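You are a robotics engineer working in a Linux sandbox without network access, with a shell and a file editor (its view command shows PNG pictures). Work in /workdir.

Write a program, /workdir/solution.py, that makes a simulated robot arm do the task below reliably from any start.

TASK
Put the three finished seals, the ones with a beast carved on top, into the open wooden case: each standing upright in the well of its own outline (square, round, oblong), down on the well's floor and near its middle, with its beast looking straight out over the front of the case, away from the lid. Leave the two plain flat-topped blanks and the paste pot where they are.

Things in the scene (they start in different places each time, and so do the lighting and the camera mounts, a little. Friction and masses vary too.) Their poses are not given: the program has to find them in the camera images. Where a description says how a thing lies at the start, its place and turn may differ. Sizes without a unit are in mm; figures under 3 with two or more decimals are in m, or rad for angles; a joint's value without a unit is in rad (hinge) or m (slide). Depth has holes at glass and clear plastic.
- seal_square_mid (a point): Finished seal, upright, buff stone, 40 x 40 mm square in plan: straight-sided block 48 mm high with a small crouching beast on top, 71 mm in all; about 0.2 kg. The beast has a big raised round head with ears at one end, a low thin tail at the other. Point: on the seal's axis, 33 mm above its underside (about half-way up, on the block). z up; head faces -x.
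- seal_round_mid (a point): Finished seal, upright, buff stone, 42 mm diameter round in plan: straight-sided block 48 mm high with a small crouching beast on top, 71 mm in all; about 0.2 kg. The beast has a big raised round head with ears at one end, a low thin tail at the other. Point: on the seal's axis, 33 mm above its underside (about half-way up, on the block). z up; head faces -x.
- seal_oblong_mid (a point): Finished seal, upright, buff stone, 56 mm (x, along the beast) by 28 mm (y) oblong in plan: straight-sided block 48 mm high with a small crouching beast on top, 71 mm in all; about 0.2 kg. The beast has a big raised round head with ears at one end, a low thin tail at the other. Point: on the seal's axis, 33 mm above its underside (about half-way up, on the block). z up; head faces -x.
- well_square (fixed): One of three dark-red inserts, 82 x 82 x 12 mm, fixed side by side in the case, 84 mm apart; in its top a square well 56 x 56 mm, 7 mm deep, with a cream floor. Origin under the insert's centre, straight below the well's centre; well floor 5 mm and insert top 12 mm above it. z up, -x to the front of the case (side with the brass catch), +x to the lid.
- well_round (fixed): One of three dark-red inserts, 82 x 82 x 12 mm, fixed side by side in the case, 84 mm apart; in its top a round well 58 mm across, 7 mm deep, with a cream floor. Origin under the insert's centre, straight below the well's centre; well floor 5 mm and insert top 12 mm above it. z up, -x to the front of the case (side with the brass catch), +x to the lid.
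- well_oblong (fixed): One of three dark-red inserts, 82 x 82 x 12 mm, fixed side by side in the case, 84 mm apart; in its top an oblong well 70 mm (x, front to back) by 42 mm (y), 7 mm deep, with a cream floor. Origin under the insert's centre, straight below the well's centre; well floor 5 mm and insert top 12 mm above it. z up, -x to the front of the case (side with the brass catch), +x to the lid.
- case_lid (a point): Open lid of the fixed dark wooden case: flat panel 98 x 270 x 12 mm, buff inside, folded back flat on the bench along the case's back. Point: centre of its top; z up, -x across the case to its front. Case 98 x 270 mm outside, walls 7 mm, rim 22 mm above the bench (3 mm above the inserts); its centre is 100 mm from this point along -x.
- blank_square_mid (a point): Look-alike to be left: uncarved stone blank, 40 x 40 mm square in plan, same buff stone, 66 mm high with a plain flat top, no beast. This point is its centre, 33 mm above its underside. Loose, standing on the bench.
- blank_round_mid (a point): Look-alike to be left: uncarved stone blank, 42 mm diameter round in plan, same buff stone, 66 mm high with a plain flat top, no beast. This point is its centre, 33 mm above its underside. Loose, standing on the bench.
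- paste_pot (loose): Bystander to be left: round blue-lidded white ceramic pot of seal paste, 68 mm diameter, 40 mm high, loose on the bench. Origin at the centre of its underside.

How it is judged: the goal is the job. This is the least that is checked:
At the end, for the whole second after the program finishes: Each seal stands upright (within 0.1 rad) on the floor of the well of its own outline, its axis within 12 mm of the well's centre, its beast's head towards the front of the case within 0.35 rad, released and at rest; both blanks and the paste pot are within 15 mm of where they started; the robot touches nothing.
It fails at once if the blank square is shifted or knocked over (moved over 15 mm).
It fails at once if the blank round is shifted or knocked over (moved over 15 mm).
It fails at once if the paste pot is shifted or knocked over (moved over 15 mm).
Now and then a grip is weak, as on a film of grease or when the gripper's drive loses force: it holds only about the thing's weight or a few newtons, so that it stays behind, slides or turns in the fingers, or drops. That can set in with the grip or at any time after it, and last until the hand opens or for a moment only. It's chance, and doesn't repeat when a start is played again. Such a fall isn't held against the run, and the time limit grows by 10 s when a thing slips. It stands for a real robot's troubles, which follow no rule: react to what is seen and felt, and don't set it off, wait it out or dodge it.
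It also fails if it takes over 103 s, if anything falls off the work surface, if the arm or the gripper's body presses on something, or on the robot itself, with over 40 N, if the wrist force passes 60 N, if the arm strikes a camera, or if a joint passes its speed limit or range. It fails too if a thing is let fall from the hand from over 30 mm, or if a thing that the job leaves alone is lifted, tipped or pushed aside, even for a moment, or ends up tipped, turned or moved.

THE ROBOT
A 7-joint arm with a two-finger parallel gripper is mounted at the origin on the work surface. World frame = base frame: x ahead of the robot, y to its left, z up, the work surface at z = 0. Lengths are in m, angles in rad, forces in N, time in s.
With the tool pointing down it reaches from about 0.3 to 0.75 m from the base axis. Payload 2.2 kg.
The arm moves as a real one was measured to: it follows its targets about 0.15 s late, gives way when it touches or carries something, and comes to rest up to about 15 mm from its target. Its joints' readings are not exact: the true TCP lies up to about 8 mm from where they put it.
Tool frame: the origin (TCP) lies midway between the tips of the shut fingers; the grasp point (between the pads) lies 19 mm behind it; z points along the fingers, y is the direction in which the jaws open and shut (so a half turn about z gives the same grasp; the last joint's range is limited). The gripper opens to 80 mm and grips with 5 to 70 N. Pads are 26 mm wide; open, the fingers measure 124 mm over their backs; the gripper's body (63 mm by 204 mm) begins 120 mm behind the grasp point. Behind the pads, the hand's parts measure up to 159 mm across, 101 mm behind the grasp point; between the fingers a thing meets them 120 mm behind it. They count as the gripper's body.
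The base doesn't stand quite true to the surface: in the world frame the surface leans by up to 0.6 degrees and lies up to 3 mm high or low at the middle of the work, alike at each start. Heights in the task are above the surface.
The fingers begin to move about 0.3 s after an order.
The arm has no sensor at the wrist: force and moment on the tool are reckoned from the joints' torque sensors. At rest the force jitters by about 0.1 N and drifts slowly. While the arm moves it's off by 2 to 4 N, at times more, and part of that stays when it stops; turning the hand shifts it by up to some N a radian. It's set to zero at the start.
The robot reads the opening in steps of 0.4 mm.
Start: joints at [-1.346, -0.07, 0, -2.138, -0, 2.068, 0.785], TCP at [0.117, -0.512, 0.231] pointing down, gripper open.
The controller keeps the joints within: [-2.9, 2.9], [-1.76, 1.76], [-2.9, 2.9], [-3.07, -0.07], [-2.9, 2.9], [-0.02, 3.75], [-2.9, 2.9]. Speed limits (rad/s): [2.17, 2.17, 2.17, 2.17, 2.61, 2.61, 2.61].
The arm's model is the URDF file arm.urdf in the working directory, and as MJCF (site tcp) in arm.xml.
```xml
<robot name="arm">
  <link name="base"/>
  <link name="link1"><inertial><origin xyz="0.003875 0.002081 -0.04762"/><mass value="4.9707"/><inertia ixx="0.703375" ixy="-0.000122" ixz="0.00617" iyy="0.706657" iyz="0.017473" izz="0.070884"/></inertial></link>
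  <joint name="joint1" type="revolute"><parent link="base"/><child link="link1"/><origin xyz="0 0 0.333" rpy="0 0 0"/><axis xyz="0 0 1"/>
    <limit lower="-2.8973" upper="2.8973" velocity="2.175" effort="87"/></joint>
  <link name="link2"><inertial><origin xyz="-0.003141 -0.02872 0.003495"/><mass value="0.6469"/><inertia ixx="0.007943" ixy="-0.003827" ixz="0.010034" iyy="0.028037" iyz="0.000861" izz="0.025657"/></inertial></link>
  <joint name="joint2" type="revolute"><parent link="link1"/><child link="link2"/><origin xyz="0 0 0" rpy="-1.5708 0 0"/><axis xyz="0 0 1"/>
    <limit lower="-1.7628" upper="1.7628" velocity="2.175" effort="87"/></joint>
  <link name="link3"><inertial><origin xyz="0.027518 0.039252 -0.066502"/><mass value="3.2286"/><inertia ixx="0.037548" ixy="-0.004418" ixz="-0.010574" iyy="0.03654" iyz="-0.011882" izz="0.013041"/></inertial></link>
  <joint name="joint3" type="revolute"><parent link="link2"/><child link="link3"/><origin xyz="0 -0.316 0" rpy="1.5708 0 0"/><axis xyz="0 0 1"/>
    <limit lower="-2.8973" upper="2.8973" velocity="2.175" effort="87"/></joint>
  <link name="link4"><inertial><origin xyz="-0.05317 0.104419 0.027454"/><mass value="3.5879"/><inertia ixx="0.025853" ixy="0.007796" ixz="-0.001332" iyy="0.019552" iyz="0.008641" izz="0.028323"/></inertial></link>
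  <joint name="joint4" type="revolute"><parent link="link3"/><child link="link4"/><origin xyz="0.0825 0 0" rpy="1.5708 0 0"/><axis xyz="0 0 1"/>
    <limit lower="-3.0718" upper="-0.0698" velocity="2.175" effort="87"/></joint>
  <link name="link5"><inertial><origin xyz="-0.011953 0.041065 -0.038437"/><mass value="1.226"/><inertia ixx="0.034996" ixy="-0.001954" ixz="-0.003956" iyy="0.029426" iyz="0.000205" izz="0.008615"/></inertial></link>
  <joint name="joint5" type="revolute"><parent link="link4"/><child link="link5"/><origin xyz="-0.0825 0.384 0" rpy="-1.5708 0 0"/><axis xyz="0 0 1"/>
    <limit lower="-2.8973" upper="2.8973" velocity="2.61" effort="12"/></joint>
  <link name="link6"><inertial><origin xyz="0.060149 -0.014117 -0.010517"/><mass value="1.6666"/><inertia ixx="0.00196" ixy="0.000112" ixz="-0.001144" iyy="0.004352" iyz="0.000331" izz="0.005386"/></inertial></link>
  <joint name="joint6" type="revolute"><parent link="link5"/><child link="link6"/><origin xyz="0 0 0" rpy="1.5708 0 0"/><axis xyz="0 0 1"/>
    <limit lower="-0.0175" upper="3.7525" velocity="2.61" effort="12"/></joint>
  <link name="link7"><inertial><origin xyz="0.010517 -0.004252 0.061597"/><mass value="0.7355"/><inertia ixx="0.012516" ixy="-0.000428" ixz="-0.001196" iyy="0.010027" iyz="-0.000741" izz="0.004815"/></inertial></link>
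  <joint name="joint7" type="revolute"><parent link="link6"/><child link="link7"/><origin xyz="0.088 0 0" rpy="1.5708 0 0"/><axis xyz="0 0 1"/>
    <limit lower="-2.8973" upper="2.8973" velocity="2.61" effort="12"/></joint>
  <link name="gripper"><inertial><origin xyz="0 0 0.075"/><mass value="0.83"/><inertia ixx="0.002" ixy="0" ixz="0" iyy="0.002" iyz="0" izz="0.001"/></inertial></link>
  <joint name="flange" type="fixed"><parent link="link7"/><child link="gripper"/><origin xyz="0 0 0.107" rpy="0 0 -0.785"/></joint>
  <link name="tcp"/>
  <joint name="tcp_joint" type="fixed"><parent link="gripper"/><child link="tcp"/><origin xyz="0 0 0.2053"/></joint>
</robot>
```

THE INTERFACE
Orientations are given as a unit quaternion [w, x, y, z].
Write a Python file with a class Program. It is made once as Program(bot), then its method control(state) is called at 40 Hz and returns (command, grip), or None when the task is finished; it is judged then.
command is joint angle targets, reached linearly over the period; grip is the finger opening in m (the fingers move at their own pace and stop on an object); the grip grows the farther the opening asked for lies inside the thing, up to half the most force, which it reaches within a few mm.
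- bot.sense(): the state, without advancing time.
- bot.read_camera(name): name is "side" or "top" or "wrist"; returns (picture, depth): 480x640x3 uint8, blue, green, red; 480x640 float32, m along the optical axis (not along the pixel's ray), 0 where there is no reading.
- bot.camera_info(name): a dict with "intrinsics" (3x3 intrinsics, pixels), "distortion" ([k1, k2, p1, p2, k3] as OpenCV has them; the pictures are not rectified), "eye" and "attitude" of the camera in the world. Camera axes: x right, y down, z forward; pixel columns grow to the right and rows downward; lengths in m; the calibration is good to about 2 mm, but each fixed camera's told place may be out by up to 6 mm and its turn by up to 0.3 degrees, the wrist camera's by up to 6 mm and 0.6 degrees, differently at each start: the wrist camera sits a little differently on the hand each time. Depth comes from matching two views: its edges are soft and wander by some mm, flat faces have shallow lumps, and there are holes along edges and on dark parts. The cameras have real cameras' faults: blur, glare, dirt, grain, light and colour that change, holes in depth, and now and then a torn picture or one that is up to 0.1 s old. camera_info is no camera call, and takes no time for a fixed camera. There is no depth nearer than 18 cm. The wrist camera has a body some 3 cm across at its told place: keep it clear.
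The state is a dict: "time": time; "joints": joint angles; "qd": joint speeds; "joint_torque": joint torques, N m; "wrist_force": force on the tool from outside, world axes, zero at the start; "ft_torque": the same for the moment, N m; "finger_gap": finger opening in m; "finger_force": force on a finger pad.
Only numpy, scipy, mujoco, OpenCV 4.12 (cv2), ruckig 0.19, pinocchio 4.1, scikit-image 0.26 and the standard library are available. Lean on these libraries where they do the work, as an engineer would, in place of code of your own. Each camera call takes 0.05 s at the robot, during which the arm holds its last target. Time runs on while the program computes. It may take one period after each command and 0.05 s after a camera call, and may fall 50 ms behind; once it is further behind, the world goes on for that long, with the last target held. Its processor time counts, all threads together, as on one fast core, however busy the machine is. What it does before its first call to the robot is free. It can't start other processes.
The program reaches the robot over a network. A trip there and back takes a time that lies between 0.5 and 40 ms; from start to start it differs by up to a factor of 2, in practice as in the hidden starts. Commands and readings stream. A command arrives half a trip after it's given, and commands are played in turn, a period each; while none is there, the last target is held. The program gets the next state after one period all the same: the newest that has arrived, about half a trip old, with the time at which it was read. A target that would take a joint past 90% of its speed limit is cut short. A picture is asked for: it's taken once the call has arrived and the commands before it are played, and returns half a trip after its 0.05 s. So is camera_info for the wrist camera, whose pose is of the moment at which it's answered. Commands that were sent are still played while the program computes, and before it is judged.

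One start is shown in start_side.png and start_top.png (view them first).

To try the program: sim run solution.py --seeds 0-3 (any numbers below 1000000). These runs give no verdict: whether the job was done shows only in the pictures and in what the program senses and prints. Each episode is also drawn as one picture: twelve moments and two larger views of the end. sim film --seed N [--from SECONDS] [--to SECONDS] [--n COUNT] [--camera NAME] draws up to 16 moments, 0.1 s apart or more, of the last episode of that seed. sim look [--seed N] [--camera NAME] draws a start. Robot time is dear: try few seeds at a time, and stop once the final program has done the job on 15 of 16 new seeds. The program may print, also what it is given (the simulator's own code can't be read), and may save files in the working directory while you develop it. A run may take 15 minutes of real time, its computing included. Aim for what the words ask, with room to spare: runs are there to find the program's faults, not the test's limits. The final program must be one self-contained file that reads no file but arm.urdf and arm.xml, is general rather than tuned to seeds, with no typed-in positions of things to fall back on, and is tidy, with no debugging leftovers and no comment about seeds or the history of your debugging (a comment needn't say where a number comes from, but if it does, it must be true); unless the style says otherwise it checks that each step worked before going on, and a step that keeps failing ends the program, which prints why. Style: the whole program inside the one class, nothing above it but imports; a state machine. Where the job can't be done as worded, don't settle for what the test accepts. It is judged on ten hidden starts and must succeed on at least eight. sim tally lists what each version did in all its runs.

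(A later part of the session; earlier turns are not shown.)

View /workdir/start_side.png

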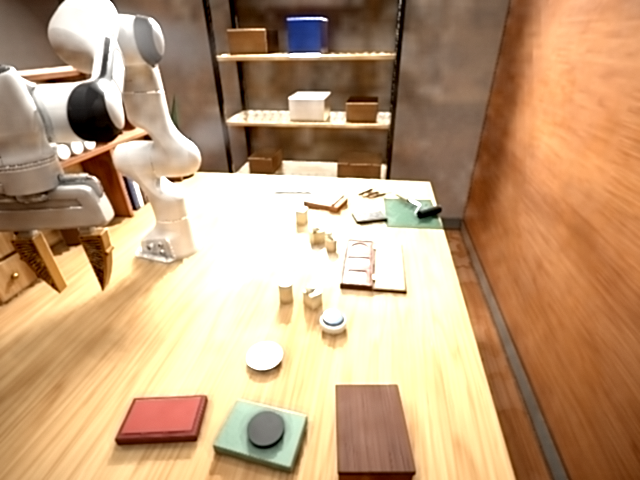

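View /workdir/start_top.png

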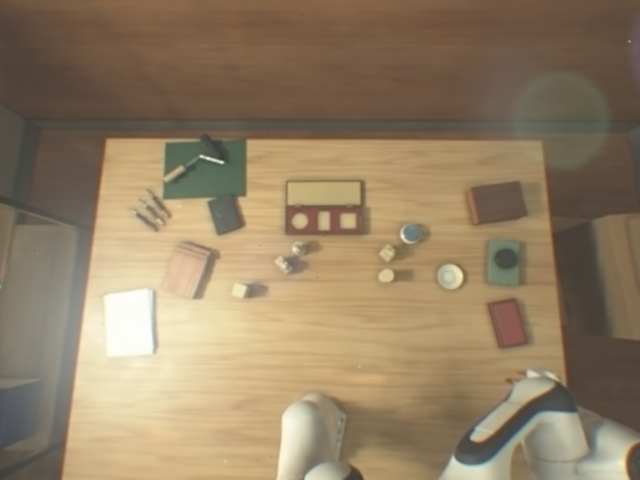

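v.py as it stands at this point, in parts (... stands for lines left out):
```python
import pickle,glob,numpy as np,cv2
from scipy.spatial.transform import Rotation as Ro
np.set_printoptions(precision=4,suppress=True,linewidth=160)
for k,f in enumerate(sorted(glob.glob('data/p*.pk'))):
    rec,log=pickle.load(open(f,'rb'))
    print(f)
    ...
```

```bash
cd /workdir; cat > solution.py <<'E'
import itertools
from collections import deque, namedtuple

import cv2
import mujoco
import numpy as np
import ruckig
from scipy import ndimage
from scipy.optimize import least_squares, linear_sum_assignment
from scipy.spatial import cKDTree
from scipy.spatial.transform import Rotation


class Program:
    """Puts the three carved seals into their wells.

    A state machine: each state is a generator that yields once per control period and
    returns the name of the next state.

        survey -> identify -> choose -> aim -> grasp -> carry -> set_down -> check -> choose
        choose -> review -> done;   a seal that is lost or disturbed -> search -> choose

    The top camera gives a rough map. Everything that is handled is measured with the wrist
    camera, by fitting its known shape to the depth picture.

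    Heights are above the bench. A hand pose is [x, y, height, yaw, pitch], pointing straight
    down at pitch 0. A stone's pose is that of the centre of its underside.
    """

    Shape = namedtuple("Shape", "half_x half_y round height carved")
    Stone = namedtuple("Stone", "pos rot")
    View = namedtuple("View", "points valid smooth eye")
    Grasp = namedtuple("Grasp", "pose width opening clearance lean turn")

    SHAPES = {
        "square": Shape(0.020, 0.020, False, 0.048, True),
        "round": Shape(0.021, 0.021, True, 0.048, True),
        "oblong": Shape(0.028, 0.014, False, 0.048, True),
        "square blank": Shape(0.020, 0.020, False, 0.066, False),
        "round blank": Shape(0.021, 0.021, True, 0.066, False),
    }
    # The beast as balls (x, |y|, z, radius): head, ears, back and tail.
    BEAST = np.array([[-9, 0, 59.5, 11.5], [-7, 9.3, 68, 3.5], [0, 0, 51.5, 10.7],
                      [7, 0, 49.5, 8], [12.5, 0, 50, 5], [17, 0, 50, 2.8]]) / 1000
    WELLS = {"square": (0.028, 0.028, False), "round": (0.029, 0.029, True),
             "oblong": (0.035, 0.021, False)}
    WELL_PITCH = 0.084
    FLOOR, INSERT, RIM, LID = 0.012, 0.019, 0.022, 0.012

    PERIOD = 0.025
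    LAG_PERIODS = 7            # how late the arm follows
    TRIM_GAIN = 3.0            # 1/s, integral action against joint friction
    FULL_OPENING = 0.080
    SQUEEZE = 0.008            # how far inside the stone the fingers are sent
    PAD_OFFSET = 0.019         # from the TCP back to the grasp point
    GRIP_HEIGHT = 0.037        # of the grasp point on a seal, a little above its centre of mass
    SURVEY_HEIGHT = 0.17       # TCP heights
    HOVER_HEIGHT = 0.10
    CARRY_LOW, CARRY_HIGH = 0.058, 0.098    # underside of a carried seal: past or over stones
    TOUCH_FORCE = 6.0
    GOOD_FIT = 0.0016          # rms misfit of a stone's shape
    MAX_TRIES = 5

    def __init__(self, bot):
        cv2.setNumThreads(1)
        self.bot = bot
        self.model = mujoco.MjModel.from_xml_path("arm.xml")
        self.data = mujoco.MjData(self.model)
        self.skins = {name: self._skin(shape) for name, shape in self.SHAPES.items()}
        self.rays = {}

        self.sensed = bot.sense()
        self.joint_goal = np.array(self.sensed["joints"])
        self.past_goals = deque([self.joint_goal] * self.LAG_PERIODS, self.LAG_PERIODS)
        self.trim = np.zeros(7)
        self.trim_axes = np.ones(6)
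        self.grip = self.FULL_OPENING
        self.bench_z = 0.0         # world z of the bench near the hand
        tcp, rot = self._forward(self.joint_goal)
        self.pose = np.r_[tcp, np.arctan2(rot[1, 0], rot[0, 0]), 0.0]
        self.home = self.pose.copy()

        self.lens = bot.camera_info("wrist")
        self.mount_told = rot.T @ (self.lens["eye"] - tcp)
        self.mount_rot = rot.T @ self._matrix(self.lens["attitude"])
        self.mount_shifts = []

        self.case = None           # x, y, yaw
        self.well_order = None     # names of the wells along the case's y axis
        self.spots = []            # stones seen from the top and not yet named
        self.clutter = None        # points on everything that is neither a stone nor the case
        self.top_shift = np.zeros(2)
        self.stones = {}
        self.tries = {}
        self.seal = None           # the one in work
        self.plan = None
        self.in_hand = None        # its pose in the tool frame
        self.target = None

        self.states = {"survey": self._survey, "identify": self._identify,
                       "choose": self._choose, "aim": self._aim, "grasp": self._grasp,
                       "carry": self._carry, "set_down": self._set_down, "check": self._check,
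                       "let_go": self._let_go, "search": self._search, "review": self._review}
        self.state = "survey"
        self.steps = self._survey()

    def control(self, state):
        self.sensed = state
        while self.state in self.states:
            try:
                next(self.steps)
                return self._joint_command(), self.grip
            except StopIteration as end:
                self.state = end.value
                if self.state in self.states:
                    self.steps = self.states[self.state]()
        return None

    # ------------------------------------------------------------------ states

    def _survey(self):
        """Map the bench from the top camera while the arm is out of its way."""
        view = self._top_view()
        self.case = self._find_case(view)
        blobs = self._blobs(view, view.points[..., 2] > 0.042, 0.006)
        self.spots = [centre for centre, points in blobs if self._stone_like(centre, points)]
        if self.case is None or len(self.spots) < len(self.SHAPES):
            yield from self._wait(0.3)
            return self._retry("survey", "the case and five stones are not all in sight", "survey")
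        points = view.points[view.smooth & (view.points[..., 2] > 0.012)]
        apart = cKDTree(self.spots).query(points[:, :2])[0] > 0.04
        self.clutter = points[apart & (self._case_distance(points) > 0.012)]
        return "identify"

    def _identify(self):
        """Name each stone and each well from close by."""
        found, shifts = [], []
        waiting = sorted(self.spots, key=lambda spot: np.linalg.norm(spot - self.pose[:2]))
        while waiting:
            group = [spot for spot in waiting if np.linalg.norm(spot - waiting[0]) < 0.2
                     and abs(spot[0] - waiting[0][0]) < 0.09]
            yield from self._look_at((np.min(group, 0) + np.max(group, 0)) / 2, 0.0)
            view = self._wrist_view(calibrate=True)
            for spot in group:
                fits = self._fit_stone(view, spot, list(self.SHAPES), upright=True)
                if fits:
                    found.append((spot, fits))
            waiting = [spot for spot in waiting if not any(spot is done for done in group)]
        names = list(self.SHAPES)
        misfit = np.array([[fits[name][0] for name in names] for _, fits in found])
        rows, columns = linear_sum_assignment(misfit.reshape(-1, len(names)))
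        if len(rows) < len(names) or misfit[rows, columns].max() > 1.5 * self.GOOD_FIT:
            return self._retry("identify", "the stones could not be told apart", "identify")
        for row, column in zip(rows, columns):
            spot, fits = found[row]
            self.stones[names[column]] = fits[names[column]][1]
            shifts.append(fits[names[column]][1].pos[:2] - spot)

        yield from self._look_at(self.case[:2], self.case[2])
        if not self._fit_case(self._wrist_view(calibrate=True)):
            return self._retry("identify", "the wells could not be told apart", "identify")
        self.top_shift = np.median(shifts, axis=0)
        self.clutter[:, :2] += self.top_shift
        return "choose"

    def _choose(self):
        """Take next the seal that leaves the fingers most room."""
        todo = [name for name in self.WELLS if not self._seated(name)]
        if not todo:
            return "review"
        plans = {name: self._plan_grasp(name) for name in todo}
        todo = [name for name in todo if plans[name]]
        if not todo:
            return self._fail("no remaining seal can be gripped without touching something else")
        self.seal = max(todo, key=lambda name: (
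            name == self.seal, plans[name].clearance
            - 0.005 * np.linalg.norm(plans[name].pose[:2] - self.pose[:2])))
        self.plan = plans[self.seal]
        return self._retry(self.seal, f"the {self.seal} seal would not go into its well", "aim")

    def _aim(self):
        """Measure the seal from just above, with the hand turned as it will grip."""
        stone = self.stones[self.seal]
        middle = self._middle(stone)
        self.grip = self.FULL_OPENING
        height = self.HOVER_HEIGHT + max(stone.pos[2] - 0.003, 0)
        yield from self._travel([*middle[:2], height, self.plan.pose[3], 0])
        yield from self._settle()
        if not (yield from self._measure(self.seal, middle[:2])):
            return "search"
        self.plan = self._plan_grasp(self.seal)
        if self.plan is None:
            return "choose"
        if abs(self.plan.pose[3] - self.pose[3]) > 0.5:
            return self._retry("aim", f"the {self.seal} seal's pose stays unclear", "aim")
        return "grasp"

    def _grasp(self):
        """Go down along the fingers, close them, and see that they hold the block."""
        plan = self.plan
        back = np.r_[-self._tool_rotation(plan.pose)[:, 2], 0, 0]
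        above = plan.pose + back * (self.pose[2] - plan.pose[2]) / back[2]
        self.grip = plan.opening
        yield from self._move(above)
        yield from self._settle()
        yield from self._until(lambda: abs(self.sensed["finger_gap"] - self.grip) < 0.003, 1.0)
        if (yield from self._move(plan.pose, 0.09, self._touch_guard(10.0))):
            self.pose = self._actual_pose()
            yield from self._move(above, 0.15)
            return "choose"
        yield from self._settle(0.001)
        before, stone = self._actual_frame(), self.stones[self.seal]
        self.trim_axes[:] = 0
        self.grip = plan.width - self.SQUEEZE
        yield from self._until(self._holding, 1.5)
        yield from self._wait(0.2)
        self.trim_axes[:] = 1
        if not self._holding():
            return "let_go"
        self.in_hand = self._held_pose(stone, *before)
        return "carry"

    def _carry(self):
        """Bring the seal upright over its well, or over a free spot if it needs a new grip."""
        self.target = self._destination()
        if self.target is None:
            return "let_go"
        goal = self._hand_pose_for(self.target)
        via, underside = self._plan_route(goal[:2])
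        goal[2] += underside - self.target.pos[2]
        lifted = np.r_[self.pose[:2], goal[2] + 0.02 * (self.plan.lean != 0), self.pose[3:]]
        slipped = yield from self._move(lifted, 0.12, self._slipping)
        slipped = slipped or (yield from self._move(goal, 0.2, self._slipping, via))
        slipped = slipped or (yield from self._settle(guard=self._slipping))
        return "let_go" if slipped else "set_down"

    def _set_down(self):
        """Measure the case once more, line up, and lower the seal until it bears on something."""
        view = self._wrist_view()
        if self._case_distance(self.target.pos[None])[0] < 0:
            if not self._fit_case(view):
                yield from self._wait(0.1)
                return self._retry("case", "the case cannot be made out", "set_down")
            self.target = self._well(self.seal)
        goal = self._hand_pose_for(self.target)
        over = np.r_[goal[:2], goal[2] + 0.03, goal[3:]]
        guard = self._touch_guard(self.TOUCH_FORCE)

        def stop():
            return guard() or self._slipping()

        stopped = yield from self._move(over, 0.05, stop)
        stopped = stopped or (yield from self._settle(0.001, stop))
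        self.trim_axes[2] = 0
        if not stopped:
            guard = self._touch_guard(self.TOUCH_FORCE)
            yield from self._move(goal - [0, 0, 0.012, 0, 0], 0.03, stop)
        if self._slipping():
            return "let_go"
        self.stones[self.seal] = self.target
        yield from self._release()
        return "check"

    def _let_go(self):
        """The grip is in doubt: put down gently whatever is still in the hand, and open it."""
        self.pose = self._actual_pose()
        yield from self._wait(0.3)
        if self.sensed["finger_force"] > 0.5:
            low = self.pose.copy()
            low[2] = self.GRIP_HEIGHT - self.PAD_OFFSET - 0.005
            self.trim_axes[2] = 0
            guard = self._touch_guard(self.TOUCH_FORCE)
            yield from self._move(low, 0.04, lambda: guard() or self.sensed["finger_force"] < 0.2)
        yield from self._release()
        return "search"

    def _check(self):
        """See where the released seal stands."""
        seen = yield from self._measure(self.seal, self._middle(self.stones[self.seal])[:2])
        return "choose" if seen else "search"

    def _search(self):
        """Find the seal again: below the hand, then from higher up, then from the top camera."""
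        near = self.pose[:2].copy()
        if (yield from self._measure(self.seal, near, 0.08)):
            return "choose"
        yield from self._look_at(near, self.pose[3])
        if (yield from self._measure(self.seal, near, 0.25)):
            return "choose"
        yield from self._travel(self.home)
        yield from self._settle(0.01)
        view = self._top_view()
        view.points[..., :2] += self.top_shift
        strays = self._blobs(view, self._unexplained(view, self.seal, 0.012), 0.006)
        strays = [centre for centre, points in strays if self._stone_like(centre, points, 0.02)]
        for centre in sorted(strays, key=lambda centre: np.linalg.norm(centre - near))[:3]:
            yield from self._look_at(centre, np.arctan2(centre[1], centre[0]))
            if (yield from self._measure(self.seal, centre, 0.08)):
                return "choose"
        return self._fail(f"the {self.seal} seal is nowhere to be found within reach")

    def _review(self):
        """Look over the whole case before finishing."""
        yield from self._look_at(self.case[:2], self.case[2])
        for name in self.WELLS:
            self.seal = name
            if not (yield from self._measure(name, self._well(name).pos[:2])):
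                return self._retry("review", f"the {name} seal is not seen in its well", "search")
        if not all(self._seated(name) for name in self.WELLS):
            return "choose"
        print("All three seals stand in their wells.")
        return "done"

    def _retry(self, step, reason, state):
        """Count a try at a step, and give up once it has had too many."""
        self.tries[step] = self.tries.get(step, 0) + 1
        return state if self.tries[step] <= self.MAX_TRIES else self._fail(reason)

    @staticmethod
    def _fail(reason):
        print(f"Stopped: {reason}.")
        return "failed"

    # ------------------------------------------------------------------ steps shared by states

    def _look_at(self, spot, yaw):
        """Bring the wrist camera straight over a spot."""
        tcp = spot - (self._tool_rotation([0, 0, 0, yaw, 0]) @ self.mount_told)[:2]
        pose = self._reachable(np.r_[tcp, self.SURVEY_HEIGHT, yaw, 0])
        if pose is None:
            bearing = np.arctan2(spot[1], spot[0])
            reach = np.clip(np.linalg.norm(spot) - self.mount_told[0], 0.33, 0.72)
            pose = [reach * np.cos(bearing), reach * np.sin(bearing), self.SURVEY_HEIGHT, bearing, 0]
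        self.grip = self.FULL_OPENING
        yield from self._travel(pose)
        yield from self._settle(0.006)

    def _measure(self, name, near, radius=0.04):
        """Update a seal's pose from the wrist camera; False if it is not seen there."""
        for _ in range(2):
            view = self._wrist_view()
            if self._case_distance(np.array([near]))[0] < 0:
                self._fit_case(view)
            for upright in (True, False):
                fits = self._fit_stone(view, near, [name], upright, radius)
                if fits and fits[name][0] < self.GOOD_FIT:
                    self.stones[name] = fits[name][1]
                    return True
            yield from self._wait(0.1)
        return False

    def _release(self):
        """Stop pressing, open the fingers and draw them back clear of the stones."""
        self.trim_axes[:] = 0
        self.pose[2] = max(self.pose[2], self._actual_pose()[2] - 0.001)
        self.grip = self.plan.opening
        yield from self._until(lambda: self.sensed["finger_gap"] > self.grip - 0.003, 1.5)
        self.trim_axes[:] = 1
        back = np.r_[-self._tool_rotation(self.pose)[:, 2], 0, 0]
        rise = max(self.HOVER_HEIGHT + self.FLOOR - self.pose[2], 0.02)
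        clear = np.r_[self.pose[:2], self.pose[2] + rise, self.pose[3], 0]
        yield from self._move(self.pose + back * rise / back[2], 0.15)
        self.grip = self.FULL_OPENING
        yield from self._move(clear)
        yield from self._until(lambda: self.sensed["finger_gap"] > self.grip - 0.004, 1.0)
        yield from self._settle(0.006)

    def _holding(self):
        return (abs(self.sensed["finger_gap"] - self.plan.width) < 0.004
                and self.sensed["finger_force"] > 10.0)

    def _slipping(self):
        return not self._holding()

    def _touch_guard(self, limit):
        """A test for the tool being pushed up by more than `limit`, compared with now."""
        start = self.sensed["wrist_force"][2]
        recent = deque([0.0] * 3, 3)

        def touched():
            recent.append(self.sensed["wrist_force"][2] - start)
            return np.mean(recent) > limit
        return touched

    # ------------------------------------------------------------------ planning

    def _well(self, name):
        """The pose a seal should end in."""
        rot = self._about_z(self.case[2])
        along = (self.well_order.index(name) - 1) * self.WELL_PITCH
        return self.Stone(np.r_[self.case[:2], self.FLOOR] + rot[:, 1] * along, rot)

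    def _seated(self, name):
        stone, well = self.stones[name], self._well(name)
        offset = stone.pos - well.pos
        return (np.linalg.norm(offset[:2]) < 0.006 and abs(offset[2]) < 0.0035
                and stone.rot[2, 2] > np.cos(0.07) and stone.rot[:, 0] @ well.rot[:, 0] > np.cos(0.15))

    def _obstacles(self, name):
        """Points on everything but the named seal and the case."""
        return np.vstack([self.clutter] + [self.skins[other] @ stone.rot.T + stone.pos
                                           for other, stone in self.stones.items() if other != name])

    def _hand_clearance(self, pose, opening, obstacles):
        """Least distance from the fingers, gripper body and camera to the obstacles."""
        local = (obstacles - pose[:3]) @ self._tool_rotation(pose)
        local = local[np.linalg.norm(local, axis=1) < 0.25]
        x, y, behind = abs(local[:, 0]), abs(local[:, 1]), -local[:, 2]
        thickness = np.interp(behind, [0, 0.04, 0.12], [0.016, 0.022, 0.040])
        fingers = self._box_distance(x - 0.013, y - opening / 2 - thickness, -behind)
        body = self._box_distance(x - 0.032, y - 0.102, 0.139 - behind)
        camera = np.linalg.norm(local - self.mount_told, axis=1) - 0.03
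        return np.min(np.r_[fingers, body, camera, 1.0])

    def _plan_grasp(self, name):
        """The best grip on a seal's block, standing or fallen; None if there is no safe one."""
        stone, shape, well = self.stones[name], self.SHAPES[name], self._well(name)
        obstacles = self._obstacles(name)
        axis = stone.rot[:, 2]
        options = []
        for turn in np.arange(0, 2 * np.pi - 0.01, np.pi / (12 if shape.round else 2)):
            jaw = stone.rot @ self._about_z(turn)[:, 1]
            if abs(jaw[2]) > (0.15 if shape.round and axis[2] < 0.8 else 0.5):
                continue
            yaw = np.arctan2(-jaw[0], jaw[1])
            tilt = np.arctan2(axis @ [np.cos(yaw), np.sin(yaw), 0], axis[2])
            # A fallen seal is gripped aslant, so that the hand can stand it up.
            lean = 0.0 if abs(tilt) < 0.6 else np.sign(tilt) * np.pi / 4
            pose = np.r_[0, 0, 0, yaw, tilt - lean if abs(tilt) > 0.07 else 0.0]
            pose[:3] = (stone.pos + axis * self.GRIP_HEIGHT
                        + self._tool_rotation(pose)[:, 2] * self.PAD_OFFSET)
            width = 2 * (shape.half_y if abs(np.cos(turn)) > 0.5 else shape.half_x)
            for play in (0.022, 0.014):
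                opening = min(width + play, self.FULL_OPENING)
                pose[2] = max(pose[2], self._lowest_tips(pose, opening))
                room = min(self._hand_clearance(pose, opening, obstacles), play / 2)
                final = np.r_[well.pos[:2], self.FLOOR + self.GRIP_HEIGHT - self.PAD_OFFSET,
                              self.case[2] + turn, 0]
                options.append((self.Grasp(pose.copy(), width, opening, room, lean, turn), final))

        def merit(option):
            grasp, final = option
            swing = abs(self._wrap(grasp.pose[3] - self.pose[3])) + abs(self._wrap(grasp.turn))
            return grasp.clearance - 0.0005 * swing - 0.02 * grasp.width

        options = sorted((option for option in options if option[0].clearance > 0.001),
                         key=merit, reverse=True)
        for direct in (True, False):
            for grasp, final in options:
                if direct and (grasp.lean or not self._can_place(final, grasp.opening, obstacles)):
                    continue
                pose = self._reachable(grasp.pose)
                if pose is not None:
                    return grasp._replace(pose=pose)
        return None

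    def _can_place(self, pose, opening, obstacles):
        return (self._hand_clearance(pose, opening, obstacles) > 0.001
                and self._reachable(pose) is not None)

    def _lowest_tips(self, pose, opening):
        """The least TCP height at which the fingertips clear the bench and the case."""
        tips = np.array([[x, y, 0] for x in (-0.016, 0, 0.016)
                         for y in np.linspace(-1, 1, 25) * (opening / 2 + 0.016)])
        tips = tips @ self._tool_rotation(pose).T
        return np.max(self._ground(tips + pose[:3]) - tips[:, 2]) + 0.004

    def _held_pose(self, stone, tcp, rot):
        """A seal's pose in the tool frame once the pads have centred and squared it."""
        nominal = np.diag([1.0, -1, -1]) @ self._about_z(-self.plan.turn)
        seen = rot.T @ stone.rot
        pitch = np.arctan2(seen[0, 2], -seen[2, 2])
        held = Rotation.from_euler("y", -pitch).as_matrix() @ nominal
        middle = rot.T @ (stone.pos + stone.rot[:, 2] * self.GRIP_HEIGHT - tcp) * [1, 0, 1]
        return self.Stone(middle - held[:, 2] * self.GRIP_HEIGHT, held)

    def _hand_pose_for(self, target):
        """The hand pose that brings the held seal to a pose; None if out of reach."""
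        rot = target.rot @ self.in_hand.rot.T
        yaw, pitch = np.arctan2(rot[0, 1], -rot[1, 1]), np.arctan2(-rot[2, 0], -rot[2, 2])
        return self._reachable(np.r_[target.pos - rot @ self.in_hand.pos, yaw, pitch], 0.05)

    def _destination(self):
        """The held seal's well if this grip can serve it, or else a free spot on the bench."""
        obstacles = self._obstacles(self.seal)
        well = self._well(self.seal)
        pose = None if self.plan.lean else self._hand_pose_for(well)
        if pose is not None and self._hand_clearance(pose, self.plan.opening, obstacles) > 0:
            return well
        steps = np.arange(-0.2, 0.21, 0.02)
        spots = np.array(list(itertools.product(steps, steps))) + self.pose[:2]
        free = np.minimum(cKDTree(obstacles[:, :2]).query(spots)[0], self._case_distance(spots))
        spots = spots[(free > 0.07) & (abs(np.linalg.norm(spots, axis=1) - 0.5) < 0.12)]
        spots = spots[np.argsort(np.linalg.norm(spots - self.pose[:2], axis=1))]
        for spot, swing in itertools.product(spots[:10], (0, 0.8, -0.8, 1.6, -1.6, 2.4, -2.4)):
            yaw = self.pose[3] - self.plan.turn + swing
            target = self.Stone(np.r_[spot, 0], self._about_z(yaw))
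            pose = self._hand_pose_for(target)
            if pose is not None and self._hand_clearance(pose, self.plan.opening, obstacles) > 0.01:
                return target
        return None

    def _plan_route(self, goal):
        """A curve that passes by the other things, and the height to carry the seal at."""
        start = self.pose[:2]
        obstacles = self._obstacles(self.seal)
        tall = cKDTree(obstacles[obstacles[:, 2] > 0.033, :2])
        steps = np.arange(-0.2, 0.21, 0.025)
        vias = np.array(list(itertools.product(steps, steps))) + (start + goal) / 2
        paths = self._curve(start, vias[:, None], goal, np.linspace(0, 1, 25)[:, None])
        room = tall.query(paths, distance_upper_bound=0.08)[0].clip(max=0.08)
        lengths = np.linalg.norm(np.diff(paths, axis=1), axis=2)
        cost = (lengths * (1 + 8 * (1 - room[:, 1:] / 0.08))).sum(1) - 5 * room.min(1)
        cost[np.any(abs(np.linalg.norm(paths, axis=2) - 0.53) > 0.21, axis=1)] += 10
        best = np.argmin(cost)
        low = room[best].min() > 0.04 and not self.plan.lean
        return vias[best], self.CARRY_LOW if low else self.CARRY_HIGH

    # ------------------------------------------------------------------ motion

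    def _travel(self, pose):
        """Move the empty hand, rising first so as to pass over the stones."""
        if self.pose[2] < self.HOVER_HEIGHT - 0.001:
            yield from self._move(np.r_[self.pose[:2], self.HOVER_HEIGHT, self.pose[3:]])
        yield from self._move(pose)

    def _move(self, goal, speed=0.4, guard=None, via=None):
        """Move along a line, or a curve bent towards `via`; True if `guard` cut it short."""
        start, goal = self.pose.copy(), np.array(goal, float)
        bend = (start + goal) / 2
        if via is not None:
            bend[:2] = via
        length = 2 * max(np.linalg.norm((bend - start)[:3]), np.linalg.norm((goal - bend)[:3]))
        turning = abs(goal[3] - start[3]) + 2 * abs(goal[4] - start[4]) + 2 * length
        extent = max(length / speed, turning / 1.9, 1e-3)     # seconds at full speed
        limits, profile = ruckig.InputParameter(1), ruckig.Trajectory(1)
        limits.current_position, limits.target_position = [0.0], [extent]
        ramp = max(2.5, 0.5 / speed)
        limits.max_velocity, limits.max_acceleration, limits.max_jerk = [1.0], [ramp], [6 * ramp]
        ruckig.Ruckig(1).calculate(limits, profile)
        for time in np.arange(self.PERIOD, profile.duration + self.PERIOD, self.PERIOD):
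            share = profile.at_time(min(time, profile.duration))[0][0] / extent
            self.pose = self._curve(start, bend, goal, share)
            yield
            if guard and guard():
                return True
        return False

    def _settle(self, tolerance=0.002, guard=None):
        """Wait for the hand to rest near its goal; True if `guard` cut the wait short."""
        for count in range(int(1.2 / self.PERIOD)):
            yield
            if guard and guard():
                return True
            error = np.linalg.norm((self._actual_pose() - self.pose)[:3])
            if count >= self.LAG_PERIODS and error < tolerance and max(abs(self.sensed["qd"])) < 0.03:
                break
        return False

    def _wait(self, seconds):
        for _ in range(round(seconds / self.PERIOD)):
            yield

    def _until(self, condition, timeout):
        for _ in range(round(timeout / self.PERIOD)):
            if condition():
                return
            yield

    def _joint_command(self):
        """Joint targets for the wanted pose, trimmed for what friction and load hold back."""
        self.joint_goal, _ = self._inverse(self.pose, self.joint_goal, 3)
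        jacobian = self._jacobian()
        error = np.clip(self.past_goals[0] - self.sensed["joints"], -0.02, 0.02)
        if self.trim_axes.any():
            error -= np.linalg.pinv(jacobian) @ ((1 - self.trim_axes) * (jacobian @ error))
            self.trim = np.clip(self.trim + self.TRIM_GAIN * self.PERIOD * error, -0.035, 0.035)
        self.past_goals.append(self.joint_goal)
        return np.clip(self.joint_goal + self.trim, *(self.model.jnt_range + [0.03, -0.03]).T)

    def _forward(self, joints):
        self.data.qpos[:] = joints
        mujoco.mj_kinematics(self.model, self.data)
        return self.data.site_xpos[0].copy(), self.data.site_xmat[0].reshape(3, 3).copy()

    def _jacobian(self):
        """At the joints last given to _forward."""
        jacobian = np.zeros((6, 7))
        mujoco.mj_comPos(self.model, self.data)
        mujoco.mj_jacSite(self.model, self.data, jacobian[:3], jacobian[3:], 0)
        return jacobian

    def _inverse(self, pose, joints, rounds):
        """Damped least squares, leaving the third joint at zero so that the elbow stays up."""
        goal, rot = np.add(pose[:3], [0, 0, self.bench_z]), self._tool_rotation(pose)
        for _ in range(rounds):
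            tcp, now = self._forward(joints)
            error = np.r_[goal - tcp, Rotation.from_matrix(rot @ now.T).as_rotvec()]
            jacobian = self._jacobian() * [1, 1, 0, 1, 1, 1, 1]
            step = jacobian.T @ np.linalg.solve(jacobian @ jacobian.T + 1e-4 * np.eye(6), error)
            joints = joints + np.clip(step, -0.3, 0.3)
        return joints, np.linalg.norm(error)

    def _reachable(self, pose, margin=0.15):
        """The pose with its yaw within the last joint's range; None if the arm can't take it."""
        pose = np.array(pose, float)
        bearing = np.arctan2(pose[1], pose[0])
        last = self._wrap(np.pi / 4 + bearing - pose[3])
        pose[3] = np.pi / 4 + bearing - last
        joints, error = self._inverse(pose, np.array([bearing, 0.3, 0, -2, 0, 2.3, last]), 15)
        low, high = self.model.jnt_range.T
        within = np.all((joints > low + margin) & (joints < high - margin))
        well_bent = joints[3] < -0.7 and joints[5] < 3.0 + margin
        return pose if error < 1e-3 and within and well_bent else None

    def _actual_frame(self):
        tcp, rot = self._forward(self.sensed["joints"])
        return tcp - [0, 0, self.bench_z], rot

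    def _actual_pose(self):
        return np.r_[self._actual_frame()[0], self.pose[3:]]

    # ------------------------------------------------------------------ cameras

    def _top_view(self):
        info = self.bot.camera_info("top")
        depths = np.array([self.bot.read_camera("top")[1] for _ in range(3)])
        depth = np.ma.median(np.ma.masked_equal(depths, 0), axis=0).filled(0).astype(np.float32)
        return self._view("top", info, depth, info["eye"], self._matrix(info["attitude"]), 0.03)[0]

    def _wrist_view(self, calibrate=False):
        depth = self.bot.read_camera("wrist")[1]
        self.sensed = self.bot.sense()
        if calibrate:
            self._calibrate_mount(depth)
        tcp, rot = self._forward(self.sensed["joints"])
        eye = tcp + rot @ (self.mount_told + np.median(self.mount_shifts, axis=0))
        depth = np.where(self._near_mask(depth, 0.195, 7), np.float32(0), depth)
        view, plane = self._view("wrist", self.lens, depth, eye, rot @ self.mount_rot, 0.007)
        bench_z = plane @ np.r_[tcp[:2], 1]
        self.pose[2] += self.bench_z - bench_z
        self.bench_z = bench_z
        return view

    def _view(self, camera, info, depth, eye, rot, step_limit):
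        """A depth picture as points with heights above the bench, and the bench's plane."""
        if camera not in self.rays:
            pixels = np.dstack(np.meshgrid(np.arange(640.0), np.arange(480.0))).reshape(-1, 1, 2)
            flat = cv2.undistortPoints(pixels, info["intrinsics"], info["distortion"])
            self.rays[camera] = np.dstack([flat.reshape(480, 640, 2), np.ones((480, 640))]).astype("f4")
        points = cv2.transform(self.rays[camera] * depth[..., None], np.c_[rot, eye])
        valid = (depth > 0) & (points[..., 2] > -0.04) & (points[..., 2] < 0.12)
        kernel = np.ones((3, 3), np.uint8)
        step = cv2.dilate(depth, kernel) - cv2.erode(np.where(valid, depth, np.float32(9)), kernel)
        smooth = valid & (step < step_limit)

        sample = points[::5, ::5][smooth[::5, ::5]].astype(float)
        sample = sample[abs(np.linalg.norm(sample[:, :2], axis=1) - 0.55) < 0.35]
        heights = sample[:, 2] - (0 if self.case is None else self._ground(sample))
        basis = np.c_[sample[:, :2], np.ones(len(sample))]
        plane = np.array([0, 0, np.percentile(heights, 35)])
        for band in (0.012, 0.008, 0.005, 0.003, 0.003):
            on = abs(basis @ plane - heights) < band
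            plane = np.linalg.lstsq(basis[on], heights[on], rcond=None)[0]
        points[..., 2] -= points[..., 0] * plane[0] + points[..., 1] * plane[1] + plane[2]
        eye = eye - [0, 0, plane @ np.r_[eye[:2], 1]]
        return self.View(points, valid, smooth, eye), plane

    @staticmethod
    def _near_mask(depth, limit, grow):
        """Where the picture shows the fingers and what they hold: too near to give depth."""
        near = cv2.morphologyEx((depth < limit).astype(np.uint8), cv2.MORPH_OPEN, np.ones((5, 5)))
        labels = cv2.connectedComponents(near)[1]
        near = np.isin(labels, np.setdiff1d(labels[-1], [0])).astype(np.uint8)
        return cv2.dilate(near, np.ones((grow, grow))) > 0

    def _calibrate_mount(self, depth):
        """Find how far the wrist camera sits from its told place, from the fingers' outline."""
        near = self._near_mask(depth, 0.215, 1)
        edge = np.argwhere(near & ~ndimage.binary_erosion(near, border_value=1))[:, ::-1]
        half = self.sensed["finger_gap"] / 2
        finger = np.array([[0.0134, half + 0.0160, -0.03], [0.0132, half + 0.0011, 0],
                           [0.0132, half - 0.0007, 0], [-0.0132, half - 0.0007, 0],
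                           [-0.0136, half - 0.0011, -0.05]])
        outline = np.vstack([np.linspace(a, b, 12, endpoint=False) for a, b in zip(finger, finger[1:])])
        outline = np.vstack([outline, outline * [1, -1, 1]])
        tree = cKDTree(edge)

        def misfit(shift):
            seen = (outline - self.mount_told - shift) @ self.mount_rot
            pixels = cv2.projectPoints(seen, np.zeros(3), np.zeros(3), self.lens["intrinsics"],
                                       self.lens["distortion"])[0][:, 0]
            return np.r_[tree.query(pixels)[0], shift * 500]

        fit = least_squares(misfit, np.zeros(3), jac=lambda x: self._slopes(misfit, x, 5e-4),
                            x_scale=0.003, max_nfev=25)
        self.mount_shifts.append(fit.x)

    # ------------------------------------------------------------------ the case

    def _case_frame(self, points, case):
        return (points[:, :2] - case[:2]) @ self._about_z(case[2])[:2, :2]

    def _case_distance(self, points):
        """Signed distance in plan from the outline of the case and its lid."""
        x, y = self._case_frame(points, self.case).T
        return self._box_distance(abs(x - 0.05) - 0.099, abs(y) - 0.135)

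    def _case_height(self, local, order, blur):
        """The height of the case's surface at points of its own plan, with blurred edges."""
        def inside(distance):
            return np.clip(0.5 - distance / blur, 0, 1)

        x, y = local.T
        height = (self.RIM * inside(np.maximum(abs(x) - 0.049, abs(y) - 0.135))
                  - (self.RIM - self.INSERT) * inside(np.maximum(abs(x) - 0.042, abs(y) - 0.128))
                  + self.LID * inside(np.maximum(abs(x - 0.1) - 0.049, abs(y) - 0.135)))
        for slot, name in enumerate(order or ["round"] * 3):
            outline = self._outline_distance(x, y - (slot - 1) * self.WELL_PITCH, *self.WELLS[name])
            height -= (self.INSERT - self.FLOOR) * inside(outline)
        return height

    def _ground(self, points):
        """The height of the bench or the case below points."""
        return self._case_height(self._case_frame(points, self.case), self.well_order, 0.003)

    def _find_case(self, view):
        """Search a plan of the bench for the case's relief; None if nothing is like it."""
        cell, corner, size = 0.005, np.array([0.1, -0.7]), (170, 280)
        points = view.points[view.valid & (view.points[..., 2] < 0.035)]
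        bins = [corner[axis] + cell * np.arange(size[axis] + 1) for axis in (0, 1)]
        count = np.histogram2d(points[:, 0], points[:, 1], bins)[0]
        total = np.histogram2d(points[:, 0], points[:, 1], bins, weights=points[:, 2])[0]
        plan = (total / np.maximum(count, 1)).astype(np.float32)
        offsets = np.array(list(itertools.product(np.arange(-42, 43) * cell, repeat=2)))
        matches = []
        for yaw in np.radians(np.arange(-180, 180, 6)):
            local = self._case_frame(offsets, np.array([0, 0, yaw]))
            relief = self._case_height(local, None, 0.008).reshape(85, 85).astype(np.float32)
            mask = (abs(local[:, 0] - 0.05) < 0.115) & (abs(local[:, 1]) < 0.15)
            mask = mask.reshape(85, 85).astype(np.float32)
            error = cv2.matchTemplate(plan, relief, cv2.TM_SQDIFF, mask=mask) / mask.sum()
            least, _, (column, row), _ = cv2.minMaxLoc(error)
            matches.append((least, *(corner + cell * (np.array([row, column]) + 42.5)), yaw))
        least, *case = min(matches)
        return np.array(case) if least < 0.006 ** 2 else None

    def _fit_case(self, view):
        """Refine the case's pose, and at first sight name its wells; False if it fits badly."""
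        points = view.points[::3, ::3][view.valid[::3, ::3]].astype(float)
        points = points[(points[:, 2] < 0.027) & (self._case_distance(points) < 0.025)]
        for stone in self.stones.values():
            points = points[np.linalg.norm(points[:, :2] - self._middle(stone)[:2], axis=1) > 0.026]
        points = points[::len(points) // 5000 + 1]
        if len(points) < 500:
            return False
        basis = np.c_[points[:, :2] - points[:, :2].mean(0), np.ones(len(points))]

        def misfit(values, order, blur):
            local = self._case_frame(points, values[:3])
            return self._case_height(local, order, blur) + basis @ values[3:] - points[:, 2]

        values, order = np.r_[self.case, 0, 0, 0], self.well_order
        for blur in (0.008, 0.004) if order else (0.03, 0.012, 0.006, 0.004):
            values = least_squares(misfit, values, args=(order, blur), loss="soft_l1", f_scale=0.002,
                                   x_scale=[1, 1, 10, 10, 10, 1], ftol=1e-3, max_nfev=12).x
            if not self.well_order and blur < 0.01:
                order = min(itertools.permutations(self.WELLS),
                            key=lambda order: np.mean(abs(misfit(values, order, 0.003))))
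        on_box = abs(self._case_frame(points, values[:3])[:, 0]) < 0.055
        if on_box.sum() < 200 or np.mean(abs(misfit(values, order, 0.004)[on_box])) > 0.002:
            return False
        self._move_case(values[:3])
        self.well_order = order
        return True

    def _move_case(self, case):
        """Take a new measure of the fixed case; seals standing in it go along."""
        spin = self._about_z(case[2] - self.case[2])
        for name, stone in self.stones.items():
            if self._case_distance(stone.pos[None])[0] < 0:
                pos = spin @ (stone.pos - np.r_[self.case[:2], 0]) + np.r_[case[:2], 0]
                self.stones[name] = self.Stone(pos, spin @ stone.rot)
        self.case = case

    # ------------------------------------------------------------------ the stones

    def _stone_distance(self, shape, local):
        """Signed distance from a stone's surface, for points in its own frame."""
        x, y, z = local[..., 0], abs(local[..., 1]), local[..., 2]
        distance = self._box_distance(self._outline_distance(x, y, *shape[:3]),
                                      abs(z - shape.height / 2) - shape.height / 2)
        if shape.carved:
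            for bx, by, bz, radius in self.BEAST:
                ball = np.sqrt((x - bx) ** 2 + (y - by) ** 2 + (z - bz) ** 2) - radius
                distance = np.minimum(distance, ball)
        return distance

    def _skin(self, shape):
        """Points on a stone's surface."""
        across = np.arange(-0.032, 0.033, 0.002)
        grid = np.array(list(itertools.product(across, across, np.arange(0.002, 0.074, 0.004))))
        return grid[abs(self._stone_distance(shape, grid)) < 0.0008]

    @staticmethod
    def _middle(stone):
        return stone.pos + stone.rot[:, 2] * 0.03

    @staticmethod
    def _blobs(view, mask, cell):
        """Group the masked points by nearness in plan: a list of (centre, points)."""
        points = view.points[mask & view.valid].astype(float)
        if not len(points):
            return []
        cells = ((points[:, :2] - points[:, :2].min(0)) / cell).astype(int)
        plan = np.zeros(cells.max(0) + 1, bool)
        plan[tuple(cells.T)] = True
        labels = ndimage.label(plan, np.ones((3, 3)))[0][tuple(cells.T)]
        groups = [points[labels == label] for label in np.nonzero(np.bincount(labels) > 30)[0]]
        return [((group[:, :2].min(0) + group[:, :2].max(0)) / 2, group) for group in groups]

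    @staticmethod
    def _stone_like(centre, points, least_height=0.055):
        return (0.022 < np.ptp(points[:, :2], axis=0).max() < 0.095
                and least_height < np.percentile(points[:, 2], 95) < 0.1
                and 0.28 < np.linalg.norm(centre) < 0.8)

    def _unexplained(self, view, name, slack):
        """Where the view shows something besides the bench, case, clutter and other stones."""
        mask = view.smooth & (view.points[..., 2] > 0.006 + slack / 2)
        points = view.points[mask].astype(float)
        keep = (points[:, 2] > self.RIM + slack) | (self._case_distance(points) > slack)
        for other, stone in self.stones.items():
            if other != name:
                local = (points[keep] - stone.pos) @ stone.rot
                keep[keep] = self._stone_distance(self.SHAPES[other], local) > slack + 0.002
        keep[keep] = np.isinf(cKDTree(self.clutter).query(points[keep], distance_upper_bound=0.01)[0])
        mask[mask] = keep
        return mask

    def _fit_stone(self, view, near, names, upright, radius=0.04):
        """Fit shapes to the thing nearest a spot: {name: (rms misfit, pose)}."""
        view = self.View(*(picture[::2, ::2] for picture in view[:3]), view.eye)
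        around = view.valid & (np.hypot(view.points[..., 0] - near[0],
                                        view.points[..., 1] - near[1]) < radius + 0.07)
        mask = self._unexplained(view._replace(smooth=view.smooth & around), names[0], 0.005)
        blobs = [(centre, points) for centre, points in self._blobs(view, mask, 0.006)
                 if len(points) > 150 and np.linalg.norm(centre - near) < radius]
        if not blobs:
            return {}
        centre, surface = min(blobs, key=lambda blob: np.linalg.norm(blob[0] - near))
        top = np.percentile(surface[:, 2], 98)
        surface = surface[::len(surface) // 500 + 1]
        empty = self._empty_space(view, centre, top, surface)
        points, count = np.vstack([surface, empty]), len(surface)

        def misfit(shape, pos, rot, stride=1):
            distance = self._stone_distance(shape, (points[::stride] - pos) @ rot)
            beyond = distance[..., -(-count // stride):]
            np.minimum(beyond + 0.001, 0, out=beyond)
            return distance

        fits = {}
        for name in names:
            shape = self.SHAPES[name]
            rots, places = self._guesses(name, centre, top, upright)
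            rough = np.mean(np.minimum(abs(misfit(shape, places[:, None], rots, 4)), 0.008), axis=1)
            results = []
            for guess in np.argsort(rough)[:1 if not shape.carved else 2 if upright else 6]:
                def pose(values):
                    rot = cv2.Rodrigues(values[3:])[0] @ rots[guess]
                    return places[guess] + values[:3] + (rots[guess] - rot)[:, 2] * 0.04, rot

                fit = least_squares(lambda values: misfit(shape, *pose(values)), np.zeros(6),
                                    loss="soft_l1", f_scale=0.0015, ftol=1e-3, max_nfev=20,
                                    x_scale=[0.005] * 3 + [0.2] * 3)
                rms = np.sqrt(np.sum(np.minimum(abs(fit.fun), 0.006) ** 2) / count)
                results.append((rms, self.Stone(*pose(fit.x))))
            fits[name] = min(results, key=lambda result: result[0])
        return fits

    def _empty_space(self, view, centre, top, surface):
        """Points close to a thing through which the camera sees something farther off."""
        seen = view.points[view.smooth].astype(float)
        seen = seen[np.linalg.norm(seen[:, :2] - centre, axis=1) < 0.11]
        empty = []
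        for height in (top - 0.03, top - 0.012):
            lower = seen[seen[:, 2] < height - 0.008]
            share = (view.eye[2] - height) / (view.eye[2] - lower[:, 2:])
            empty.append(view.eye + (lower - view.eye) * share)
        empty = np.vstack(empty)
        empty = empty[np.linalg.norm(empty[:, :2] - centre, axis=1) < 0.05]
        gap = cKDTree(surface[:, :2]).query(empty[:, :2], distance_upper_bound=0.012)[0]
        empty = empty[np.isfinite(gap)]
        return empty[::len(empty) // 500 + 1]

    def _guesses(self, name, centre, top, upright):
        """Poses to start a fit from: standing, or else tilted and lying on each side."""
        yaws = np.arange(0, 2 * np.pi, np.pi / 12)
        sides = np.arange(0, 2 * np.pi, np.pi / 2)
        angles = itertools.product(yaws, *(([0], [0]) if upright else ([0.5, np.pi / 2], sides)))
        rots = Rotation.from_euler("ZYZ", list(angles)).as_matrix()
        skins = self.skins[name][::5] @ rots.transpose(0, 2, 1)
        anchor = np.c_[(skins.min(1) + skins.max(1))[:, :2] / 2, skins[..., 2].max(1)]
        return rots, np.r_[centre, top] - anchor

    # ------------------------------------------------------------------ geometry

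    @staticmethod
    def _box_distance(*excess):
        """Signed distance from a box, given how far the points lie beyond each pair of faces."""
        outside = np.sqrt(sum(np.maximum(part, 0) ** 2 for part in excess))
        return outside + np.minimum(np.max(excess, axis=0), 0)

    def _outline_distance(self, x, y, half_x, half_y, is_round):
        if is_round:
            return np.hypot(x, y) - half_x
        return self._box_distance(abs(x) - half_x, abs(y) - half_y)

    @staticmethod
    def _slopes(function, values, step):
        steps = np.eye(len(values)) * step
        return np.array([function(values + s) - function(values - s) for s in steps]).T / (2 * step)

    @staticmethod
    def _curve(start, bend, end, share):
        return (1 - share) ** 2 * start + 2 * share * (1 - share) * bend + share ** 2 * end

    @staticmethod
    def _about_z(angle):
        cos, sin = np.cos(angle), np.sin(angle)
        return np.array([[cos, -sin, 0], [sin, cos, 0], [0, 0, 1]])

    @staticmethod
    def _tool_rotation(pose):
        return Rotation.from_euler("ZYX", [pose[3], pose[4], np.pi]).as_matrix()

    @staticmethod
    def _matrix(quaternion):
        return Rotation.from_quat(np.roll(quaternion, -1)).as_matrix()

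    @staticmethod
    def _wrap(angle):
        return (angle + np.pi) % (2 * np.pi) - np.pi
E
cat > off.py <<'E'
from lib import *
import time
from solution import Program
class Bot:
    def __init__(s,rec): s.rec=rec; s.i=4; s.k=0
    def sense(s): return s.rec[s.i]['st']
    def camera_info(s,n): return s.rec[0 if n=='top' else s.i]['info']
    def read_camera(s,n):
        if n=='top': r=s.rec[s.k%3]; s.k+=1
        else: r=s.rec[s.i]
        return r['im'],r['d']
for f in sorted(glob.glob('data/p*.pk')):
    rec,log=pickle.load(open(f,'rb')); b=Bot(rec); p=Program(b)
    t=time.time(); 
    try: next(p._survey())
    except StopIteration as e: print(e.value,time.time()-t)
    print(p.case,np.array(p.spots).tolist(),len(p.clutter))
    for i in (5,7,9,11,13,15,17,19):
        b.i=i; t=time.time(); v=p._wrist_view(calibrate=i<13); print(i,'view',round(time.time()-t,3),p.mount_shifts[-1])
        for s in p.spots:
            if np.linalg.norm(s-v.eye[:2])<.14:
                t=time.time(); F=p._fit_stone(v,s,list(p.SHAPES),True)
                if F:
                    n=min(F,key=lambda n:F[n][0]); st=F[n][1]
                    print('   ',(s-v.eye[:2]).round(2),np.array([F[n][0] for n in F])*1000,n,st.pos,Ro.from_matrix(st.rot).as_euler('xyz').round(2),round(time.time()-t,2))
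        if i>=11:
            t=time.time(); print('   case',p._fit_case(v),p.case,p.well_order,round(time.time()-t,2))
E
OMP_NUM_THREADS=1 python off.py
```

```text
identify 2.9099738597869873
[ 0.6025 -0.0225 -0.1047] [[0.35769300162792206, -0.23975084722042084], [0.4063732326030731, -0.020249054883606732], [0.4102865606546402, 0.10126686841249466], [0.40358467400074005, 0.17890217900276184], [0.491334930062294, -0.028701544972136617]] 25406
5 view 0.119 [0.0019 0.0036 0.0007]
    [-0.14 -0.03] [1.1302 0.8046 1.7516 2.8434 2.5908] round [ 0.3561 -0.2547  0.0003] [0.01 0.   1.07] 0.22
7 view 0.04 [0.0017 0.0035 0.0039]
    [-0.09 -0.04] [2.8813 2.8151 3.3289 0.6981 0.9846] square blank [ 0.4061 -0.0372 -0.0001] [-0.01 -0.01 -0.43] 0.34
    [-0.08  0.08] [2.4943 2.4901 2.8774 0.8361 0.7437] round blank [ 0.4065  0.0814 -0.0001] [ 0.01 -0.01 -1.97] 0.42
    [-0.   -0.05] [1.7396 1.783  0.7549 2.8708 2.755 ] oblong [ 0.4907 -0.0404  0.0002] [0.02 0.01 1.82] 0.19
9 view 0.062 [0.0017 0.0036 0.0015]
    [-0.07 -0.11] [2.1855 2.0686 3.3565 0.9971 0.7818] round blank [ 0.4137  0.0829 -0.0003] [ 0.   -0.   -0.94] 0.19
    [-0.08 -0.04] [0.8534 1.1065 1.7472 3.0986 2.9705] square [ 0.4052  0.1597 -0.    ] [-0.01 -0.01 -0.94] 0.17
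11 view 0.047 [0.0018 0.0038 0.002 ]
   case True [ 0.604  -0.0379 -0.099 ] ('square', 'oblong', 'round') 0.07
13 view 0.014 [0.0018 0.0038 0.002 ]
   case True [ 0.6046 -0.0355 -0.0963] ('square', 'oblong', 'round') 0.04
15 view 0.017 [0.0018 0.0038 0.002 ]
    [-0.11  0.04] [2.4726 2.1057 3.1315 0.9997 0.7244] round blank [ 0.4089  0.0843 -0.    ] [-0.01 -0.   -2.33] 0.37
    [-0.03 -0.09] [2.1307 2.2543 0.8353 3.2128 3.511 ] oblong [ 0.494  -0.0362 -0.0002] [-0.   -0.01  1.89] 0.27
   case True [ 0.6042 -0.0317 -0.0932] ('square', 'oblong', 'round') 0.03
17 view 0.021 [0.0018 0.0038 0.002 ]
    [-0.07 -0.02] [2.5705 2.4911 3.1094 0.7887 0.6998] round blank [0.4101 0.0812 0.    ] [ 0.01  0.   -2.54] 0.42
    [-0.08  0.06] [0.8192 1.296  1.7069 3.186  3.3238] square [ 0.4016  0.1591 -0.0001] [-0.01 -0.   -0.92] 0.18
   case True [ 0.6051 -0.0351 -0.0918] ('square', 'oblong', 'round') 0.04
19 view 0.019 [0.0018 0.0038 0.002 ]
    [-0.11 -0.  ] [1.8207 2.1944 2.4525 0.6429 1.439 ] square blank [ 0.41   -0.0363 -0.0001] [-0.01  0.01 -0.41] 0.34
    [-0.02 -0.01] [1.9992 2.1104 0.8346 3.1094 2.8611] oblong [ 0.4951 -0.0379  0.    ] [0.   0.01 1.88] 0.16
   case True [ 0.606  -0.0324 -0.0926] ('square', 'oblong', 'round') 0.05
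identify 2.1802077293395996
[0.6075 0.1525 0.    ] [[0.4278034567832947, 0.30271247029304504], [0.47145867347717285, -0.13754623755812645], [0.4777378886938095, 0.003311628010123968], [0.49707111716270447, 0.12306616455316544], [0.5622719824314117, -0.3886340409517288]] 11755
5 view 0.069 [ 0.004  -0.0014  0.0033]
    [-0.02  0.06] [2.195  2.9658 3.0401 0.8113 0.7363] round blank [ 0.4553 -0.1416  0.0003] [ 0.01  0.01 -0.6 ] 0.25
7 view 0.03 [ 0.0044 -0.002   0.0006]
    [-0.02 -0.02] [0.8201 0.7539 1.0733 3.0152 3.5811] round [ 0.468  -0.0037  0.0004] [0.   0.03 1.96] 0.11
    [0.  0.1] [0.8633 1.115  1.9228 2.8258 3.0862] square [0.4865 0.1152 0.0007] [ 0.    0.02 -0.23] 0.14
9 view 0.029 [ 0.0035 -0.0013  0.0008]
    [-0.06  0.08] [2.9002 3.0269 3.2617 0.8046 1.1177] square blank [0.4219 0.2893 0.0003] [-0.01  0.01  1.58] 0.19
    [ 0.01 -0.1 ] [0.8475 1.1445 1.7032 2.692  3.067 ] square [0.4916 0.1124 0.0002] [-0.02  0.02 -0.24] 0.11
11 view 0.043 [ 0.0039 -0.0016  0.0012]
   case True [0.5985 0.1375 0.0611] ('round', 'square', 'oblong') 0.05
13 view 0.011 [ 0.0039 -0.0016  0.0012]
   case True [0.5983 0.1402 0.0694] ('round', 'square', 'oblong') 0.03
15 view 0.01 [ 0.0039 -0.0016  0.0012]
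    [-0.05 -0.07] [0.9198 0.8128 1.6435 3.1977 2.6043] round [ 0.468  -0.0004  0.0006] [0.01 0.01 1.88] 0.1
    [-0.03  0.05] [0.7924 1.112  1.4937 2.7299 2.9777] square [0.4881 0.1176 0.0003] [ 0.    0.01 -0.21] 0.11
   case True [0.5979 0.1427 0.0693] ('round', 'square', 'oblong') 0.02
17 view 0.012 [ 0.0039 -0.0016  0.0012]
    [ 0.   -0.12] [1.2511 0.8377 1.6971 3.9947 3.0388] round [0.4694 0.0001 0.0002] [ 0.   -0.02  1.98] 0.14
    [ 0.02 -0.  ] [0.8604 1.0759 1.4413 3.0619 3.043 ] square [0.4889 0.1151 0.0005] [-0.01  0.02 -0.2 ] 0.1
   case True [0.6    0.1413 0.0703] ('round', 'square', 'oblong') 0.02
19 view 0.012 [ 0.0039 -0.0016  0.0012]
    [-0.04  0.02] [0.78   0.692  1.1701 3.2026 3.4245] round [ 0.4684 -0.0011  0.0007] [0.02 0.02 1.91] 0.09
   case True [0.5988 0.1432 0.0685] ('round', 'square', 'oblong') 0.02
identify 1.4390792846679688
[ 0.5575 -0.1525  0.2094] [[0.3916984051465988, -0.23009466379880905], [0.4591901898384094, 0.026366814970970154], [0.4598875045776367, 0.3013182431459427], [0.55426424741745, -0.3908393830060959], [0.568891704082489, 0.23564130812883377]] 11936
5 view 0.065 [ 0.0029 -0.0023  0.0044]
    [-0.1  -0.03] [0.8836 1.091  1.4712 3.1056 2.9715] square [ 0.3773 -0.2369  0.0001] [-0.02 -0.01 -1.78] 0.11
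7 view 0.033 [ 0.0031 -0.0021  0.0019]
    [-0.03  0.  ] [3.1492 3.0552 3.1774 0.7941 0.7682] round blank [0.4493 0.0132 0.0001] [ 0.01  0.   -2.69] 0.16
9 view 0.046 [ 0.0027 -0.0025  0.0023]
    [-0.03  0.08] [2.0642 2.1711 2.8479 0.7922 0.8814] square blank [ 0.4555  0.2874 -0.0002] [0.   0.01 0.94] 0.22
    [0.08 0.01] [0.9767 0.8411 1.3227 2.8059 2.542 ] round [0.5662 0.2325 0.0002] [ 0.03  0.01 -0.52] 0.12
11 view 0.026 [ 0.0027 -0.0024 -0.0008]
   case True [ 0.5512 -0.1574  0.1981] ('square', 'round', 'oblong') 0.04
13 view 0.012 [ 0.0027 -0.0024 -0.0008]
   case True [ 0.5523 -0.156   0.202 ] ('square', 'round', 'oblong') 0.04
15 view 0.017 [ 0.0027 -0.0024 -0.0008]
    [-0.06 -0.04] [2.5123 2.4196 3.0778 0.8081 0.6996] round blank [ 0.453   0.0184 -0.0001] [-0.01 -0.    2.17] 0.23
   case True [ 0.5516 -0.1523  0.2034] ('square', 'round', 'oblong') 0.02
17 view 0.014 [ 0.0027 -0.0024 -0.0008]
    [-0.02 -0.1 ] [3.254  3.009  2.5776 0.9479 0.8039] round blank [0.4519 0.0152 0.0002] [-0.02 -0.01 -1.67] 0.17
   case True [ 0.5516 -0.1555  0.2009] ('square', 'round', 'oblong') 0.03
19 view 0.013 [ 0.0027 -0.0024 -0.0008]
    [-0.06  0.05] [2.7285 2.5754 3.1954 0.7532 0.6386] round blank [ 0.4536  0.0166 -0.0001] [-0.   -0.    0.31] 0.2
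   case True [ 0.5544 -0.1538  0.2077] ('square', 'round', 'oblong') 0.03
```

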